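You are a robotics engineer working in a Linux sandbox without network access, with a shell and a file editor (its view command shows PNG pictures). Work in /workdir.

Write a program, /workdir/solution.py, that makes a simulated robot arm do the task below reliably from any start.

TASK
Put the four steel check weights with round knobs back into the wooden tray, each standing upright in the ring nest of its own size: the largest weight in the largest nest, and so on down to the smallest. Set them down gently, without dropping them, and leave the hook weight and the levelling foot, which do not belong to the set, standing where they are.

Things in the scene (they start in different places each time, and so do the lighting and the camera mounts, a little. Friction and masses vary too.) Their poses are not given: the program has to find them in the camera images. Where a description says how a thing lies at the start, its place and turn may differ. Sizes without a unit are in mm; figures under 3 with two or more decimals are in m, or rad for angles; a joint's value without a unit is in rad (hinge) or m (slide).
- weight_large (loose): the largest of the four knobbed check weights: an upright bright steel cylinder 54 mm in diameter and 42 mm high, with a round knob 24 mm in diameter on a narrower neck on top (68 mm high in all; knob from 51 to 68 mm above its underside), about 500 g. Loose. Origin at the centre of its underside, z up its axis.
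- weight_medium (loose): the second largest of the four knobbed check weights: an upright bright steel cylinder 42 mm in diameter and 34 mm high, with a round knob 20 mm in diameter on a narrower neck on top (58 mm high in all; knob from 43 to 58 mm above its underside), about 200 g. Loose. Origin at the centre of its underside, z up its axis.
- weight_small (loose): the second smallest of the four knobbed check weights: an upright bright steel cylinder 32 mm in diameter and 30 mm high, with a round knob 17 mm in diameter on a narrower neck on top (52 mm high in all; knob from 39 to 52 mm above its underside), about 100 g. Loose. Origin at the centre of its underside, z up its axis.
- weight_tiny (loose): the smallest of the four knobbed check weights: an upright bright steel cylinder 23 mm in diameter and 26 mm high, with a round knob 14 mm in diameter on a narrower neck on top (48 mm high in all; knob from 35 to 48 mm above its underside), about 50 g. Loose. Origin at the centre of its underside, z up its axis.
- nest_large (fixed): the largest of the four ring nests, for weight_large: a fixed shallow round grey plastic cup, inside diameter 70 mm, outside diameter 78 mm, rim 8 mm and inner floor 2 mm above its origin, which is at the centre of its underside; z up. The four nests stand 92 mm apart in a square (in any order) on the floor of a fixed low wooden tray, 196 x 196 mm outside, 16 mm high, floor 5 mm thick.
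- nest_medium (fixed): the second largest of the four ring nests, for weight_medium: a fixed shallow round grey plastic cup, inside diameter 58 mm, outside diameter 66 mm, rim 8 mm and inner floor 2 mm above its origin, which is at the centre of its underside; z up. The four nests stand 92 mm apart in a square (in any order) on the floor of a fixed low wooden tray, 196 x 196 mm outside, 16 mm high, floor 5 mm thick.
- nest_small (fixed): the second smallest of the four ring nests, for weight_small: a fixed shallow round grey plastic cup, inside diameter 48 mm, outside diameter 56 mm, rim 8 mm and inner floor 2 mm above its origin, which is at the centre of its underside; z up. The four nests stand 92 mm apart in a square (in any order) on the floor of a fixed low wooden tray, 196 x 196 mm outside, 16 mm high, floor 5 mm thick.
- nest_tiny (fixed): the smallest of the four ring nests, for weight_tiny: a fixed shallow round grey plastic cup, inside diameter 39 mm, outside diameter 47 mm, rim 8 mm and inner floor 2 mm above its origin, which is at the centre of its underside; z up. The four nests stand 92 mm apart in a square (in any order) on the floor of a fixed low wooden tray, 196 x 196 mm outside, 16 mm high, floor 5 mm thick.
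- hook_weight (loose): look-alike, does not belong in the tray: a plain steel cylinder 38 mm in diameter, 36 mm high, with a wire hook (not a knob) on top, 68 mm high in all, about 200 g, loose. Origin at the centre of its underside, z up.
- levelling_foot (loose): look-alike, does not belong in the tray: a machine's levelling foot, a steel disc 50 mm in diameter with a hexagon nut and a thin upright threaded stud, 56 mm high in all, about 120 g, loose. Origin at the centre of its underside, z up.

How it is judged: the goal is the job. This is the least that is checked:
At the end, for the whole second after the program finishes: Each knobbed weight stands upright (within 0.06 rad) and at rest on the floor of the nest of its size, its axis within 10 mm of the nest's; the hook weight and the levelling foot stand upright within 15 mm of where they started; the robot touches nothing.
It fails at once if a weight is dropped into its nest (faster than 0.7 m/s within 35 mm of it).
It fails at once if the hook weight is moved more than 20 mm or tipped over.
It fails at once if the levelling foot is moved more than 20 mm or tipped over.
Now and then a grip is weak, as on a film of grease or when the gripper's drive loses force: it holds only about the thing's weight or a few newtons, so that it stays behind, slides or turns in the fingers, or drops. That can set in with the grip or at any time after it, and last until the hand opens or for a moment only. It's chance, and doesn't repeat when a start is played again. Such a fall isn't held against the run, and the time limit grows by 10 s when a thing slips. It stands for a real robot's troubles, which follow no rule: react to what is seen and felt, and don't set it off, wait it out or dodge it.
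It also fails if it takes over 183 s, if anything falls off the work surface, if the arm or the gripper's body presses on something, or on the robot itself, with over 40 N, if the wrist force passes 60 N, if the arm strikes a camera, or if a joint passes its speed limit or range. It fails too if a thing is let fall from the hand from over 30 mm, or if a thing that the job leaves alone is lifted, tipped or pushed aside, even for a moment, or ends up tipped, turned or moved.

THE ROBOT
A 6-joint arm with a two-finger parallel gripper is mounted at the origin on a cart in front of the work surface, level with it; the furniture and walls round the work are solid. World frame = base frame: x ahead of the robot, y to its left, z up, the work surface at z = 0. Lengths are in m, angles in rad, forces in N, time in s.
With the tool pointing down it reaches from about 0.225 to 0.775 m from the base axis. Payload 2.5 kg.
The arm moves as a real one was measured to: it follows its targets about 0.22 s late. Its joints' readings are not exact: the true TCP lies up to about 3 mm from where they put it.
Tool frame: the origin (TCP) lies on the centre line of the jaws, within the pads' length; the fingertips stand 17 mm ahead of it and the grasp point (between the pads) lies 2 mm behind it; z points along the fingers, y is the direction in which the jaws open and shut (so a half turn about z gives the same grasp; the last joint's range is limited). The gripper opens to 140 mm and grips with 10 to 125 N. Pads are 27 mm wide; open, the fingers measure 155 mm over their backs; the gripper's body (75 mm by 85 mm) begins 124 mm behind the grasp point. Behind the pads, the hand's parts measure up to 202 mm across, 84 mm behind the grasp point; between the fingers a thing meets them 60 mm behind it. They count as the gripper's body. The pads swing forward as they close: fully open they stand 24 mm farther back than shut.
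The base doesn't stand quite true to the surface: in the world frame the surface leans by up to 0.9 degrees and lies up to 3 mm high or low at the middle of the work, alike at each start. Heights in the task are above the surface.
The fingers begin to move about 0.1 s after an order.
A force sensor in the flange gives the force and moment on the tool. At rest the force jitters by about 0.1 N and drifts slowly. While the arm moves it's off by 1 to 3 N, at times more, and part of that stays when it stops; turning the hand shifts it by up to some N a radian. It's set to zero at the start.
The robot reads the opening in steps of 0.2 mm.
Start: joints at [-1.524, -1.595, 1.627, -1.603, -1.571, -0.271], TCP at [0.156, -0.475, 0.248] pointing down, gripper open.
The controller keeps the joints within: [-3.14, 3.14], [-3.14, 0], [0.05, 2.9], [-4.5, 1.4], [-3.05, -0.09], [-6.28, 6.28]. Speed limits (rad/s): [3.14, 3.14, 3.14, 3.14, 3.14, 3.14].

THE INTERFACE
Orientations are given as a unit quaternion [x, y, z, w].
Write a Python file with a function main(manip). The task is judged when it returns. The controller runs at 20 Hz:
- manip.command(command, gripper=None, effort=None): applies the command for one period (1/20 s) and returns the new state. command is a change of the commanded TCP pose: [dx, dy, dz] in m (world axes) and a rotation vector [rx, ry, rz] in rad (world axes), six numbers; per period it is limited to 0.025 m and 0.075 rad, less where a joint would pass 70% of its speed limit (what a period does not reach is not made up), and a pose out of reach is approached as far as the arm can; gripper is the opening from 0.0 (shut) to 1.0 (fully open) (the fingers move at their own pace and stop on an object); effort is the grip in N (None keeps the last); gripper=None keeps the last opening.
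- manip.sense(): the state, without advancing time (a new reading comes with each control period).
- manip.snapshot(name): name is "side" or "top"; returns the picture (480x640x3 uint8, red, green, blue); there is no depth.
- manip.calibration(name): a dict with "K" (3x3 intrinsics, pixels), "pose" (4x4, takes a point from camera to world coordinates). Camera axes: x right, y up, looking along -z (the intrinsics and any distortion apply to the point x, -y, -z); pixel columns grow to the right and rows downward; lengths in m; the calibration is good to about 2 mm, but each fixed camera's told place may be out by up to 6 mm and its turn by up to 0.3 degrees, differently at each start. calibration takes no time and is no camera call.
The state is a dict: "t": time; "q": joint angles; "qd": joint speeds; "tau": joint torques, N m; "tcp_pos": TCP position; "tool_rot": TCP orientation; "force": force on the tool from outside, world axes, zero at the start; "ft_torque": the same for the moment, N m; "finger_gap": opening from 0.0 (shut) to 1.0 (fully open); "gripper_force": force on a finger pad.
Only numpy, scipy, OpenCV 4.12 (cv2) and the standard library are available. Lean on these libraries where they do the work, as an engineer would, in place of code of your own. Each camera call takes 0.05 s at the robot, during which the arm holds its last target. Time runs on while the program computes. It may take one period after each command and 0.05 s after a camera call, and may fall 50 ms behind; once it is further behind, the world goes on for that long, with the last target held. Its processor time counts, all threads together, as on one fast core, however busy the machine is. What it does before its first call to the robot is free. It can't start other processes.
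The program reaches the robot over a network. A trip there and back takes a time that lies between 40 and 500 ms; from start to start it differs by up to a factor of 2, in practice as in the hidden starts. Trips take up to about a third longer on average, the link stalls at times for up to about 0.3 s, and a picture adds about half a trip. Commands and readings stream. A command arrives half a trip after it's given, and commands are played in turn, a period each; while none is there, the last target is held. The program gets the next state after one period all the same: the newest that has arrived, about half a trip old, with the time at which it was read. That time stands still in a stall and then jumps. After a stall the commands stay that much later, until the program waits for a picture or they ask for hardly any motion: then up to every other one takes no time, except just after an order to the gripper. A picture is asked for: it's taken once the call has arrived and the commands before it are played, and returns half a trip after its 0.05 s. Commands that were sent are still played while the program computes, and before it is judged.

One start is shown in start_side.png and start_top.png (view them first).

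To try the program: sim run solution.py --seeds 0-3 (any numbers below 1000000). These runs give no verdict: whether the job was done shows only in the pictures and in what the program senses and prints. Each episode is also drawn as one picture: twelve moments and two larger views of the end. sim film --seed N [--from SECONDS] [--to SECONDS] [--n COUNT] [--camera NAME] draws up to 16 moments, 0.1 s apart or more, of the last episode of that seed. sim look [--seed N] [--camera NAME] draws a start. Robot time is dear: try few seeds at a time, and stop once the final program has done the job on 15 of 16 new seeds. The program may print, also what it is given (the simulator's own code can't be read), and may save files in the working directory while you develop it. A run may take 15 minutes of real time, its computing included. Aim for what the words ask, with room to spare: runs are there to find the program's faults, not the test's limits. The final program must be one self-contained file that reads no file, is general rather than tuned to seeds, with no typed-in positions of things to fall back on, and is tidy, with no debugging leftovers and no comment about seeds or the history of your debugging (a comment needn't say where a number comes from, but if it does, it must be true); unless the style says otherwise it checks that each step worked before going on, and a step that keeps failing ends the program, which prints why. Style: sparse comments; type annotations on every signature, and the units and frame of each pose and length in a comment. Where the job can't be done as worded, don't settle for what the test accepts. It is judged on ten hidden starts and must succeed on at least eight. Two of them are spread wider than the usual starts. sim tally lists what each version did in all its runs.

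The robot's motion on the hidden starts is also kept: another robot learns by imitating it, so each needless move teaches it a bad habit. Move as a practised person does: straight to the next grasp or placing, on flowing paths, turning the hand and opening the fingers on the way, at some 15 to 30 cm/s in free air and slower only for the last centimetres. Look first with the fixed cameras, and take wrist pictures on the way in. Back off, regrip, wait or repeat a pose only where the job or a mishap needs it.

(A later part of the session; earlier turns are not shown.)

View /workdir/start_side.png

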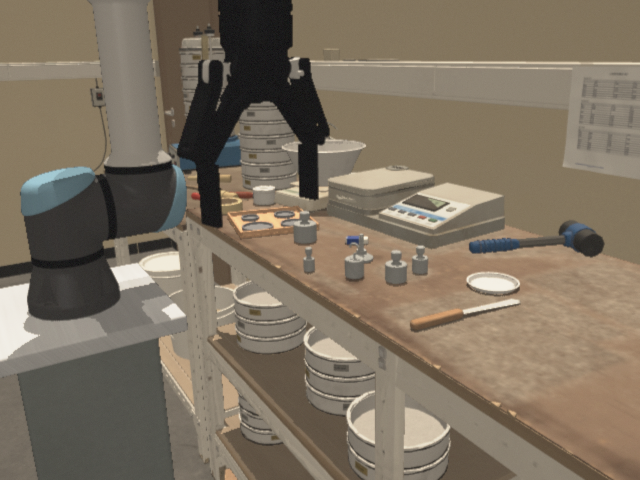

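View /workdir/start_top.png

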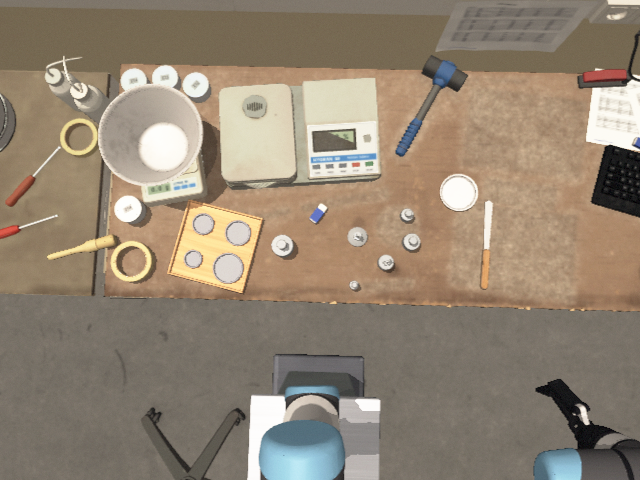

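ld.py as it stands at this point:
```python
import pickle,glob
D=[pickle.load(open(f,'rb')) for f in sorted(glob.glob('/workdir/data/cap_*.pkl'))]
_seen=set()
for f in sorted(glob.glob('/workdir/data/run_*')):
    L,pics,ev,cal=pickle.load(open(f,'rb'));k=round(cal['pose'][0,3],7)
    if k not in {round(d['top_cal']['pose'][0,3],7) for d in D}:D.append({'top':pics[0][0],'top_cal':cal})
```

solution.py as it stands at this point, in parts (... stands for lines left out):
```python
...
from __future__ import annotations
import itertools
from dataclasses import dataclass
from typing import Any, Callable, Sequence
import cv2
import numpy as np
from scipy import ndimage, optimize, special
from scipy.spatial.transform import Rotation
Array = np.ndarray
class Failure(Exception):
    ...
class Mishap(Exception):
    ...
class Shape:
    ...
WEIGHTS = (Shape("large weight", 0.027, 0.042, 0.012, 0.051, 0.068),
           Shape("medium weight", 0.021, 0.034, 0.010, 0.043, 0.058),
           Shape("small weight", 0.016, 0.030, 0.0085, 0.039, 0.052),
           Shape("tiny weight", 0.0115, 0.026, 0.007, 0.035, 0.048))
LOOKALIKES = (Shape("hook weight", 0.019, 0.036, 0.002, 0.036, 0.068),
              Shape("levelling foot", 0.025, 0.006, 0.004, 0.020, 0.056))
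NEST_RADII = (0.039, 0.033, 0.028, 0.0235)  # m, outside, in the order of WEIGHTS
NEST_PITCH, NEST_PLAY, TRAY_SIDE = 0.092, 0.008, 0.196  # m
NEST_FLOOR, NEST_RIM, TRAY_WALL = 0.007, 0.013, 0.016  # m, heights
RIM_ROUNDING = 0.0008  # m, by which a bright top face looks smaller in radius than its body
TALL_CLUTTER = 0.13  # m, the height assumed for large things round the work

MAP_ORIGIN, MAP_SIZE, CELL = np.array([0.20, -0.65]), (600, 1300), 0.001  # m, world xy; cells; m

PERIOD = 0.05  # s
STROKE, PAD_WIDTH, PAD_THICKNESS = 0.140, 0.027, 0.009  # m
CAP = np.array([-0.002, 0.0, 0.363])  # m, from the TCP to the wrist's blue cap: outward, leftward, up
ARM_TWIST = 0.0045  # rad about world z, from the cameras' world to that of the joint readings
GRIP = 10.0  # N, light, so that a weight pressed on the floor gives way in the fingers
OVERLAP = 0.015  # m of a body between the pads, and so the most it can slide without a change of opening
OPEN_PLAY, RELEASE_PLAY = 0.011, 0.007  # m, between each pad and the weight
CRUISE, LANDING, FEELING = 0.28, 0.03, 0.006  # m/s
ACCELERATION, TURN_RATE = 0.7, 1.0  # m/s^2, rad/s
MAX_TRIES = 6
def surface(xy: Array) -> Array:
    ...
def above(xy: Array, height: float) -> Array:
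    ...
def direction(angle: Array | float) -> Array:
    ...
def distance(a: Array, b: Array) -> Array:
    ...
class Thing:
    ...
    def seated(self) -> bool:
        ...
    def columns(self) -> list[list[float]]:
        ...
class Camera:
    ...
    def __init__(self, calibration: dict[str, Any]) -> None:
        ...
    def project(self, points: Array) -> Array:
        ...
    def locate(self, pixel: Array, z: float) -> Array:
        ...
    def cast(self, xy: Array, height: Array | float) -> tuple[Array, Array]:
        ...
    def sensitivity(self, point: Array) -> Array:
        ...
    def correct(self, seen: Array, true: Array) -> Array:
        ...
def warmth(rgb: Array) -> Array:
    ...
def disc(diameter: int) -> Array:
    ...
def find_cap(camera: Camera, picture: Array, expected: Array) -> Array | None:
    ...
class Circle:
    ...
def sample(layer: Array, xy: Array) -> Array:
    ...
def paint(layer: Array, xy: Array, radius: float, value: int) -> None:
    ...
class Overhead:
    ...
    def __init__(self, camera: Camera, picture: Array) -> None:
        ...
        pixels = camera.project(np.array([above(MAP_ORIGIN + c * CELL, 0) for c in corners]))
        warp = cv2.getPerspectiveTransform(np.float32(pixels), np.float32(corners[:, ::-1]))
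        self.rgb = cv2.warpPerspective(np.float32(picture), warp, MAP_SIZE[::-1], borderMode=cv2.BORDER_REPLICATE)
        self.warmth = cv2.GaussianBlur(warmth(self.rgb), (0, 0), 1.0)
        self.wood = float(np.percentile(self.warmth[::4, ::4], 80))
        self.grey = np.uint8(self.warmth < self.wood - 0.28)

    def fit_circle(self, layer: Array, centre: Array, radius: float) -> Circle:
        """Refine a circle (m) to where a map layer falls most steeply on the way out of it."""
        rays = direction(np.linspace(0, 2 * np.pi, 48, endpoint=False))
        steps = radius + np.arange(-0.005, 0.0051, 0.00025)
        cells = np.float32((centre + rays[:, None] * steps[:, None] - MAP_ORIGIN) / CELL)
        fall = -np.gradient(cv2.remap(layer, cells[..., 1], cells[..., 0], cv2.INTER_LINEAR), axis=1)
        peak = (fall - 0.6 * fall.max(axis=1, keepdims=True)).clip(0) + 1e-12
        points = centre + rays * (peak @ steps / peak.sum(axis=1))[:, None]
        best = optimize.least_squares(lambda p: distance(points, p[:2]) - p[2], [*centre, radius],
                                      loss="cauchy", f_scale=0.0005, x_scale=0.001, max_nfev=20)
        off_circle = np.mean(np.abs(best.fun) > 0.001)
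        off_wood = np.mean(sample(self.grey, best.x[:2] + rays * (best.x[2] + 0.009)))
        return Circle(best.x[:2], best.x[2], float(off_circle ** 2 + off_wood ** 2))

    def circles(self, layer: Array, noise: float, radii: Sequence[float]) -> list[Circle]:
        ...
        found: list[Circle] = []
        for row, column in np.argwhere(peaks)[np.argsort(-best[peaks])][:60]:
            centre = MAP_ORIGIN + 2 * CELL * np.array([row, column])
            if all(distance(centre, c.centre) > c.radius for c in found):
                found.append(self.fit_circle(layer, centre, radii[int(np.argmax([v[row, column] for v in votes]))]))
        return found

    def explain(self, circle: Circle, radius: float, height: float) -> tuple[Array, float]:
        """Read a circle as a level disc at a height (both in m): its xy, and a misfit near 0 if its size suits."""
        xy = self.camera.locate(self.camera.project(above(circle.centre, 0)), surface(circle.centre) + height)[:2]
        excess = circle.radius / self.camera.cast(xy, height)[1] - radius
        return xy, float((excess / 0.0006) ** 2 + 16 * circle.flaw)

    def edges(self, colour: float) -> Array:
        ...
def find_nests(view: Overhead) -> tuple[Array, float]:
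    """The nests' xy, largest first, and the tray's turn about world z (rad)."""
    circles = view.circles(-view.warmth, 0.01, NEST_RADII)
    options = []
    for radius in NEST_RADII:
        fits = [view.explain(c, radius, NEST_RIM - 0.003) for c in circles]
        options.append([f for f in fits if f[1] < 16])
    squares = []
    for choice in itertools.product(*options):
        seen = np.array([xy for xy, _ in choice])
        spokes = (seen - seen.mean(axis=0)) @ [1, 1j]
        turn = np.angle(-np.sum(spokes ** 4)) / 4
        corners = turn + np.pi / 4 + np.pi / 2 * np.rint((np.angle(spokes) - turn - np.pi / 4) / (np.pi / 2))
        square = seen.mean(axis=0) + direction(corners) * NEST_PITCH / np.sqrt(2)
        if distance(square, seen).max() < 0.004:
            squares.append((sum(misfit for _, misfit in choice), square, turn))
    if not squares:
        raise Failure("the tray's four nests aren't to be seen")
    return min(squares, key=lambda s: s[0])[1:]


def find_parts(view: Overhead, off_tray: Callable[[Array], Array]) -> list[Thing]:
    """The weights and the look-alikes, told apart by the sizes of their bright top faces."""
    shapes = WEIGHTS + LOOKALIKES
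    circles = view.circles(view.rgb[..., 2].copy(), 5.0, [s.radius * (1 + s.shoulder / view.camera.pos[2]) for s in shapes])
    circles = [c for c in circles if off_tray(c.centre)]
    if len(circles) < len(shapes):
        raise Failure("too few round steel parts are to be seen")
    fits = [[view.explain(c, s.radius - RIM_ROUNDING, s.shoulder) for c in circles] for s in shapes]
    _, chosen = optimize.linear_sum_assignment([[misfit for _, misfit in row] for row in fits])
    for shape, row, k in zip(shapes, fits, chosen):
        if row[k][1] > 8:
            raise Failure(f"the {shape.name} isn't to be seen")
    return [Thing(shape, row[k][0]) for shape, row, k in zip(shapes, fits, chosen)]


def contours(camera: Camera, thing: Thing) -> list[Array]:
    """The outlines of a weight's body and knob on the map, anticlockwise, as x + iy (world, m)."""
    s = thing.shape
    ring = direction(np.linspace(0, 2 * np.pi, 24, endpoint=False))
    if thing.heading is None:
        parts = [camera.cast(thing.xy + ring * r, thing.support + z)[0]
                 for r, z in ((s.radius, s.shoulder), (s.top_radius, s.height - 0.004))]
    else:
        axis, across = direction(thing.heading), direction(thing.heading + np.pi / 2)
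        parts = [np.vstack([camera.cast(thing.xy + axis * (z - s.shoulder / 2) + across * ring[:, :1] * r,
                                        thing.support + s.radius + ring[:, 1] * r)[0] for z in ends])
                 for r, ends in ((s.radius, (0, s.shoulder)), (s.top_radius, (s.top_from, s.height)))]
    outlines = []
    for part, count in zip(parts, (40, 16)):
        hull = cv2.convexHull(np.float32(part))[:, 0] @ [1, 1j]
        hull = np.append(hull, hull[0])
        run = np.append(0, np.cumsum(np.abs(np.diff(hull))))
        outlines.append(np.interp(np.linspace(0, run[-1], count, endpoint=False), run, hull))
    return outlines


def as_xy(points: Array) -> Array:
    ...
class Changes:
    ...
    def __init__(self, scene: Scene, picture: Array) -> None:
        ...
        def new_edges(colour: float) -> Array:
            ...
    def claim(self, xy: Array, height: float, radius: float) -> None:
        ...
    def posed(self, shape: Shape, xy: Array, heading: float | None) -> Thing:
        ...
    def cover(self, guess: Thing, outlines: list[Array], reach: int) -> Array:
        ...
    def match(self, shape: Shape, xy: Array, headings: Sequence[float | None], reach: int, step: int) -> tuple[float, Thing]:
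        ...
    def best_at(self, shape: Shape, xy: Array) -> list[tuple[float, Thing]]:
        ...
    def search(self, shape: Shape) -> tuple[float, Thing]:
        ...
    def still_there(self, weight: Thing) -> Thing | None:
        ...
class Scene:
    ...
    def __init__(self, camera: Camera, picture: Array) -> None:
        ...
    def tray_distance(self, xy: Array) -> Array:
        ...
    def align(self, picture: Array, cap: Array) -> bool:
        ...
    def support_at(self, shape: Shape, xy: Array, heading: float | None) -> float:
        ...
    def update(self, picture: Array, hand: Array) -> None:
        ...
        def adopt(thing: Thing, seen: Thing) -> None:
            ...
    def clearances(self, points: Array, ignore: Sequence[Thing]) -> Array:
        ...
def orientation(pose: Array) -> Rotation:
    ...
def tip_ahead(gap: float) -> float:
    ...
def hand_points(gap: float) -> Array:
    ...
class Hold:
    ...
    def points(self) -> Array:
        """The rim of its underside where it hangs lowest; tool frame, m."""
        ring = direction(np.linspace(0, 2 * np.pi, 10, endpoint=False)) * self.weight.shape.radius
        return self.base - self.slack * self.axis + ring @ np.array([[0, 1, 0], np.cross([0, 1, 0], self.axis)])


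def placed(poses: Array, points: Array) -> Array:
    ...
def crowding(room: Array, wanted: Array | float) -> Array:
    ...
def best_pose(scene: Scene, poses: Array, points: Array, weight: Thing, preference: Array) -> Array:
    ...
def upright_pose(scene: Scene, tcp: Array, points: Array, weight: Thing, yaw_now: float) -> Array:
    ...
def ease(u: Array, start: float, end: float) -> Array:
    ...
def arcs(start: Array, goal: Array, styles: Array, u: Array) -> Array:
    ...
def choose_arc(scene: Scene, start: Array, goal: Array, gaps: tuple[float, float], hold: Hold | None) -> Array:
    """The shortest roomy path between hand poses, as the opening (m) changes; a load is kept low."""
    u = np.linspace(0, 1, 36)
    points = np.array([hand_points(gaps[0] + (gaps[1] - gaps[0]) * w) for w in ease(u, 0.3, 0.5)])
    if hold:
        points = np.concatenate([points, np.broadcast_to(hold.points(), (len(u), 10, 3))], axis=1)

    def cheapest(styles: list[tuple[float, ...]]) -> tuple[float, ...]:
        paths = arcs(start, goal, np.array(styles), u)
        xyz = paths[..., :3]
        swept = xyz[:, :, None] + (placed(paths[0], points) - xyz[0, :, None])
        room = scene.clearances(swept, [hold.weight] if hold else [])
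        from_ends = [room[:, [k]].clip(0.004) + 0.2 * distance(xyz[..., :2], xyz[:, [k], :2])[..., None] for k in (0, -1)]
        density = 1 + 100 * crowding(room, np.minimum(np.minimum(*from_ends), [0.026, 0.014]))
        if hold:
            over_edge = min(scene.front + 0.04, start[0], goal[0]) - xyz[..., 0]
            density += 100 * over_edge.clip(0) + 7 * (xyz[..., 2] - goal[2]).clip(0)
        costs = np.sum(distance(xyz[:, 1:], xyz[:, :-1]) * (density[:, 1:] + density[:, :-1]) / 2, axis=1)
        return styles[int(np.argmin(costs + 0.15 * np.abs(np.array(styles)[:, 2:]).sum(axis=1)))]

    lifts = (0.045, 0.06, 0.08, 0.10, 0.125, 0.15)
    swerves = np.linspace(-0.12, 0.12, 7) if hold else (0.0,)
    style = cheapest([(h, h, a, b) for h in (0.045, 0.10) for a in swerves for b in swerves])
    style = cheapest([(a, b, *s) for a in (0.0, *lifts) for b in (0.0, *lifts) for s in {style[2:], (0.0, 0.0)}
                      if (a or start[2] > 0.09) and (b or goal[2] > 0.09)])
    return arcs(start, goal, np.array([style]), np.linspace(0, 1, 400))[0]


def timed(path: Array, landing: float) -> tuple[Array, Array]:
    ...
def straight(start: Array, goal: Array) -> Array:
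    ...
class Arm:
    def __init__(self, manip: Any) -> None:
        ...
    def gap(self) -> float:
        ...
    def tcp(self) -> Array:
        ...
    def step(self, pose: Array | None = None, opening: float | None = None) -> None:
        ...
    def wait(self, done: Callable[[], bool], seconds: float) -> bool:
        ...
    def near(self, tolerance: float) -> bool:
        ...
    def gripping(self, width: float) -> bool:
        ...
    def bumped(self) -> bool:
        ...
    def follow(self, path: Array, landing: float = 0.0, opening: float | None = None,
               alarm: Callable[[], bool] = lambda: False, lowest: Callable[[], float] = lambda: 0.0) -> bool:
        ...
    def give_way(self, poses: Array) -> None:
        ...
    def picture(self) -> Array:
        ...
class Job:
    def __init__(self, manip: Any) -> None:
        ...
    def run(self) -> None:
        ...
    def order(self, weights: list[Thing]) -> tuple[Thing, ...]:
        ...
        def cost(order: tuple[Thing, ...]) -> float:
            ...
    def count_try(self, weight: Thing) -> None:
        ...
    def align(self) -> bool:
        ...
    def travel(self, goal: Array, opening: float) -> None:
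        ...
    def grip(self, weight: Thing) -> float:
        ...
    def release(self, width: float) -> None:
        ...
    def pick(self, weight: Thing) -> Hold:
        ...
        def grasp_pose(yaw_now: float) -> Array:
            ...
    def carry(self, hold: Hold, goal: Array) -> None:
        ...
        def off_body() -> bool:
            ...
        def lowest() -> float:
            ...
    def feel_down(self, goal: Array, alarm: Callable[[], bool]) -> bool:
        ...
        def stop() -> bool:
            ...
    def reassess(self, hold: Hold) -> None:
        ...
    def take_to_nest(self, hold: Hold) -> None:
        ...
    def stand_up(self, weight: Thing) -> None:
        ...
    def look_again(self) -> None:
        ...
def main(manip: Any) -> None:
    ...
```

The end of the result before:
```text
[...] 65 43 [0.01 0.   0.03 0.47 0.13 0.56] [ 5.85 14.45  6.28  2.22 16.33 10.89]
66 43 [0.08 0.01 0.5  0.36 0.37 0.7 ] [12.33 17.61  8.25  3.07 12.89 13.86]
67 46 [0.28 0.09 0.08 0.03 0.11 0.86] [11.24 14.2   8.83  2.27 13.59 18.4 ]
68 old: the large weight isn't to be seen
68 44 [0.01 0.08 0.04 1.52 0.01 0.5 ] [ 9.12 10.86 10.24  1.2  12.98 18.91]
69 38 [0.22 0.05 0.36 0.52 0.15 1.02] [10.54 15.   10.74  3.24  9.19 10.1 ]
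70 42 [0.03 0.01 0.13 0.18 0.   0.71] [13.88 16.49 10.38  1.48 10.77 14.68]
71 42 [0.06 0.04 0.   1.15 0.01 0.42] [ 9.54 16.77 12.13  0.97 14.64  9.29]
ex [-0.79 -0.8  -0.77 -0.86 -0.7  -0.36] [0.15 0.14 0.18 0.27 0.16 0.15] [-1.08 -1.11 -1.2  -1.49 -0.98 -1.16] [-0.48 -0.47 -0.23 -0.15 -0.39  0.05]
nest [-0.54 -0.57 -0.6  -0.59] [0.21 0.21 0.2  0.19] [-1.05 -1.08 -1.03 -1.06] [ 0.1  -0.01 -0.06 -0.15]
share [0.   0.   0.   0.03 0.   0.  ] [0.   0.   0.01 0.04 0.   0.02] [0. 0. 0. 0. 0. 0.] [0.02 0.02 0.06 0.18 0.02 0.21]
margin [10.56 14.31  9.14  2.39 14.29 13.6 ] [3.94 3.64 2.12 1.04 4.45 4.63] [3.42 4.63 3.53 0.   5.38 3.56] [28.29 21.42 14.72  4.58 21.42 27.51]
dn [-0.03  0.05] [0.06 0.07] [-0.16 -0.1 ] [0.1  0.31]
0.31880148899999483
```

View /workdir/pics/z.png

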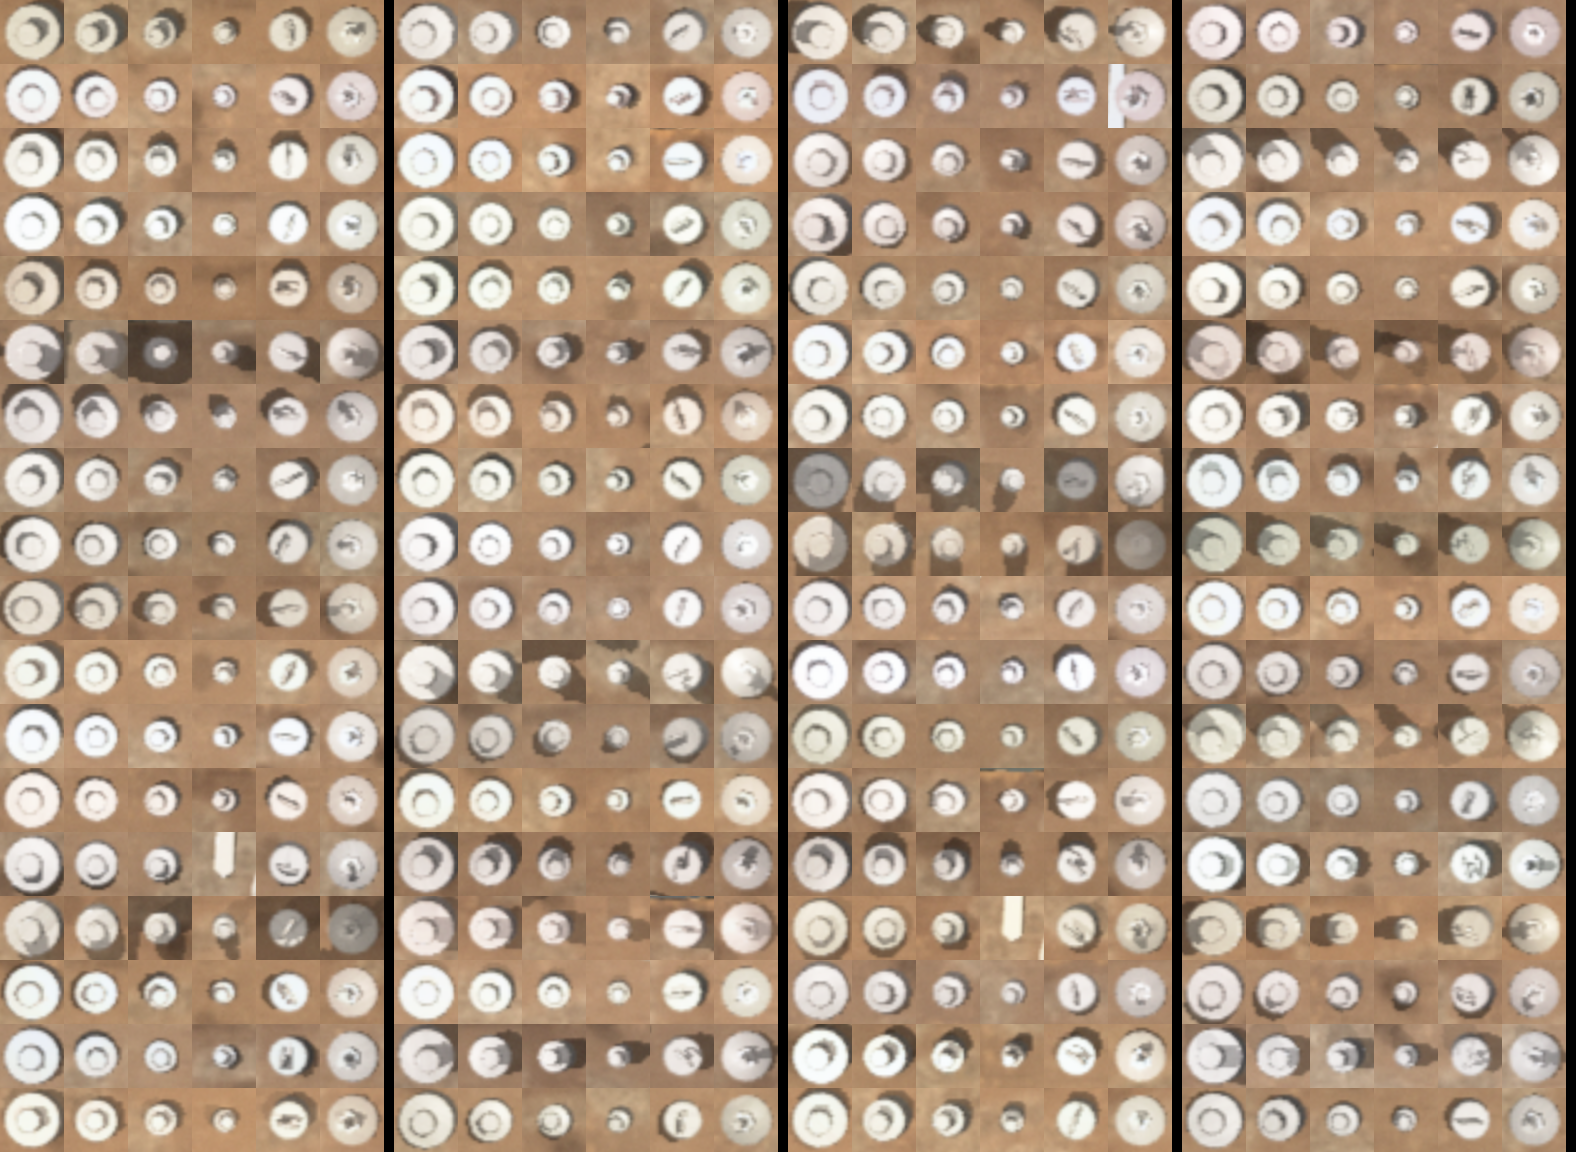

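```bash
cd /workdir; cat > t7.py <<'E'
from ld import *;from solution import *;import sol_old
np.set_printoptions(precision=2,suppress=True,linewidth=200)
sh=WEIGHTS+LOOKALIKES;T=[];Fa=[]
rays=direction(np.linspace(0,2*np.pi,48,endpoint=False))
for k,d in enumerate(D):
    sc=Scene(Camera(d['top_cal']),d['top']);v=Overhead(sc.camera,d['top']);B=v.rgb[...,2].copy()
    tr=sc.weights[3].xy if k not in(52,58) else sol_old.Scene(sol_old.Camera(d['top_cal']),d['top']).weights[3].xy
    g=np.gradient(cv2.GaussianBlur(B,(0,0),1.));g=g[0]+1j*g[1];g=g/np.sqrt(abs(g)**2+4)
    for c in v.circles(B,5.,[s.radius*(1+s.shoulder/1.34) for s in sh]):
        xy,m=v.explain(c,.0107,.026)
        if m>9 or sc.tray_distance(c.centre)==0:continue
        ag=(sample(g,c.centre+rays*c.radius)*-(rays@[1,-1j])).real
        ins=np.concatenate([sample(B,c.centre+rays*c.radius*f) for f in(.2,.45,.7)])
        out=sample(B,c.centre+rays*(c.radius+.004))
        f=[m,(c.radius/1.02-.0107)*1e3,np.mean(sample(v.grey,c.centre+rays*(c.radius+.009))),ag.mean(),np.mean(ag<.7),ins.std()/ins.mean(),np.mean(out>.85*np.median(ins))]
        (T if distance(xy,tr)<.006 else Fa).append(f+list(xy))
T=np.array(T);Fa=np.array(Fa);print(len(T),len(Fa))
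for a in(T,Fa):print(np.percentile(a,[0,3,25,50,75,97,100],axis=0))
print(T[np.argsort(-T[:,0])[:6]]);print(Fa[np.argsort(-Fa[:,3])[:6]])
E
python3 t7.py
```

```text
71 509
[[ 0.   -0.69  0.    0.89  0.    0.06  0.    0.42 -0.35]
 [ 0.01 -0.67  0.    0.94  0.    0.08  0.    0.42 -0.3 ]
 [ 0.15 -0.24  0.    0.97  0.    0.11  0.    0.46 -0.23]
 [ 0.35 -0.04  0.    0.97  0.    0.15  0.    0.5  -0.16]
 [ 0.75  0.09  0.    0.98  0.    0.19  0.    0.56 -0.04]
 [ 2.03  0.46  0.    0.99  0.06  0.25  0.    0.64  0.09]
 [ 3.56  0.65  0.    0.99  0.08  0.32  0.06  0.66  0.12]]
[[ 1.45 -1.41  0.    0.26  0.    0.01  0.    0.38 -0.43]
 [ 2.22 -0.89  0.    0.44  0.17  0.01  0.    0.47 -0.42]
 [ 4.71 -0.28  0.15  0.57  0.25  0.02  0.19  0.59 -0.41]
 [ 6.42  0.13  0.23  0.63  0.42  0.04  0.29  0.63  0.03]
 [ 7.75  0.59  0.29  0.75  0.5   0.08  0.42  0.67  0.4 ]
 [ 8.88  1.21  0.47  0.83  0.6   0.31  0.69  0.78  0.56]
 [ 8.99  1.45  0.58  0.92  0.77  0.37  0.77  0.79  0.59]]
[[ 3.56 -0.69  0.    0.94  0.06  0.14  0.    0.55 -0.16]
 [ 3.11 -0.69  0.    0.94  0.04  0.11  0.    0.53 -0.03]
 [ 2.05 -0.5   0.    0.97  0.    0.13  0.    0.57 -0.03]
 [ 1.88  0.65  0.    0.94  0.04  0.22  0.    0.58 -0.03]
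 [ 1.85 -0.68  0.    0.96  0.04  0.12  0.    0.54 -0.07]
 [ 1.74 -0.26  0.    0.97  0.    0.09  0.    0.45 -0.03]]
[[ 4.86 -0.08  0.23  0.92  0.06  0.07  0.    0.57 -0.07]
 [ 4.81  0.97  0.25  0.9   0.    0.07  0.15  0.76 -0.2 ]
 [ 4.97 -0.22  0.23  0.9   0.08  0.04  0.    0.64  0.03]
 [ 5.18 -0.04  0.23  0.89  0.12  0.05  0.    0.51 -0.06]
 [ 5.9   0.    0.23  0.89  0.08  0.06  0.    0.64  0.03]
 [ 4.64  0.21  0.23  0.88  0.15  0.06  0.    0.55 -0.02]]
```

```bash
cd /workdir; python3 - <<'E'
s=open('solution.py').read()
def rep(a,b,n=1):
    global s
    assert s.count(a)==n,(s.count(a),a);s=s.replace(a,b)
a=s.index("    def fit_circle(self");b=s.index("    def explain(")
s=s[:a]+'''    def fit_circle(self, layer: Array, centre: Array, radius: float) -> tuple[Array, float]:
        """Refine a circle (m) to where a map layer falls most steeply on the way out of it."""
        steps = radius + np.arange(-0.004, 0.0041, 0.00025)
        cells = np.float32((centre + RAYS[:, None] * steps[:, None] - MAP_ORIGIN) / CELL)
        fall = -np.gradient(cv2.remap(layer, cells[..., 1], cells[..., 0], cv2.INTER_LINEAR), axis=1)
        peak = (fall - 0.6 * fall.max(axis=1, keepdims=True)).clip(0) + 1e-12
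        points = centre + RAYS * (peak @ steps / peak.sum(axis=1))[:, None]
        best = optimize.least_squares(lambda p: distance(points, p[:2]) - p[2], [*centre, radius],
                                      loss="cauchy", f_scale=0.0005, x_scale=0.001, max_nfev=20)
        return best.x[:2], best.x[2]

    def circles(self, layer: Array, noise: float, radii: Sequence[float]) -> list[Circle]:
        """Greyish discs of about these radii (m) that stand out in a map layer by more than its noise per cell."""
        slope = np.dstack(np.gradient(cv2.GaussianBlur(layer, (0, 0), 1.0)))
        slope /= np.sqrt(np.sum(slope ** 2, axis=2, keepdims=True) + noise ** 2)
        offsets = np.mgrid[-22:23, -22:23] * 2 * CELL
        spread = np.hypot(*offsets) + 1e-9
        votes = []
        for radius in radii:
            ring = np.exp(-((spread - radius) / 0.0013) ** 2)
            inward = np.float32(-offsets / spread * ring / ring.sum())
            votes.append(sum(cv2.filter2D(slope[::2, ::2, axis], -1, inward[axis]) for axis in (0, 1)))
        best = np.max(votes, axis=0) * (cv2.blur(self.warmth, (15, 15))[::2, ::2] < self.wood - 0.15)
        peaks = (best > 0.4) & (best == cv2.dilate(best, np.ones((9, 9))))
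        found: list[Circle] = []
        for row, column in np.argwhere(peaks)[np.argsort(-best[peaks])][:50]:
            centre = MAP_ORIGIN + 2 * CELL * np.array([row, column])
            if all(distance(centre, c.centre) > c.radius for c in found if c.flaw < 0.4):
                centre, radius = self.fit_circle(layer, centre, radii[int(np.argmax([v[row, column] for v in votes]))])
                broken = np.mean(np.sum(sample(slope, centre + RAYS * radius) * RAYS, axis=1) > -0.7)
                off_wood = np.mean(sample(self.grey, centre + RAYS * (radius + 0.009)))
                found.append(Circle(centre, radius, float(broken + off_wood)))
        return found

'''+s[b:]
rep("16 * circle.flaw","12 * circle.flaw")
rep("if row[k][1] > 8:","if row[k][1] > 12:")
rep("view.rgb[..., 2].copy(), 5.0,","view.rgb[..., 2].copy(), 2.0,")
rep("-view.warmth, 0.01, NEST","-view.warmth, 0.006, NEST")
rep("view.explain(c, radius, NEST_RIM - 0.003)","view.explain(c, radius - RIM_ROUNDING, NEST_RIM - 0.003)")
rep("RIM_ROUNDING = 0.0008  # m, by which a bright top face looks smaller in radius than its body","RIM_ROUNDING = 0.0007  # m, by which a disc's radius looks smaller than it is")
rep("\nPERIOD = 0.05","RAYS = np.column_stack([f(np.linspace(0, 2 * np.pi, 48, endpoint=False)) for f in (np.cos, np.sin)])\n\nPERIOD = 0.05")
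rep("    ring = direction(np.linspace(0, 2 * np.pi, 24, endpoint=False))\n    if thing.heading","    ring = RAYS[::2]\n    if thing.heading")
rep("ring = direction(np.linspace(0, 2 * np.pi, 10, endpoint=False)) *","ring = RAYS[::4] *")
rep("(len(u), 10, 3)","(len(u), *hold.points().shape)")
rep("[-0.002, 0.0, 0.363]","[-0.002, -0.0005, 0.363]")
open('solution.py','w').write(s)
E
sed -i 's/copy(),5\.,/copy(),2.,/; s/warmth,.01,/warmth,.006,/; s/min(m)<4/min(m)<3/' t6.py; python3 t6.py
```

View /workdir/pics/z.png

```text
6 47 [0.   0.01 0.1  0.01 0.08 8.83] [11.24 16.03 11.64  4.9  18.1   7.5 ]
15 46 [0.   0.01 0.02 2.08 0.01 0.37] [18.23 16.63 10.79  2.92 15.23 17.42]
18 46 [0.05 0.22 0.1  0.83 0.01 0.18] [ 8.55 10.16  9.75  2.79 10.53 14.83]
25 old: the medium weight isn't to be seen
52 differs [  0.67   1.34   0.75 376.68   1.62   0.51]
52 46 [0.   0.07 0.04 4.82 0.05 0.4 ] [ 8.   12.34 13.4   1.02  7.31  8.6 ]
60 47 [0.04 0.01 0.1  2.18 0.02 0.24] [10.85 15.19 12.43  2.79 19.83 10.89]
65 46 [0.01 0.05 0.06 0.31 0.   0.34] [ 8.53 14.6   5.96  2.69 15.05 11.87]
68 old: the large weight isn't to be seen
ex [-0.79 -0.8  -0.76 -0.83 -0.7  -0.36] [0.15 0.14 0.17 0.28 0.16 0.17] [-1.08 -1.11 -1.19 -1.48 -0.99 -1.46] [-0.49 -0.47 -0.19 -0.09 -0.39  0.05]
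nest [-0.54 -0.57 -0.6  -0.59] [0.21 0.21 0.2  0.19] [-1.05 -1.08 -1.03 -1.06] [ 0.1  -0.01 -0.06 -0.15]
share [0.   0.   0.   0.01 0.   0.01] [0.02 0.   0.01 0.05 0.01 0.07] [0. 0. 0. 0. 0. 0.] [0.12 0.02 0.04 0.4  0.04 0.6 ]
margin [11.78 14.23 10.84  4.57 16.09 13.22] [3.56 3.1  2.29 0.87 3.52 3.66] [7.3  7.46 3.76 1.02 7.05 6.96] [26.55 20.87 13.97  7.41 22.33 21.03]
dn [-0.03  0.05] [0.06 0.07] [-0.16 -0.1 ] [0.1  0.31]
0.3788427139999868
```

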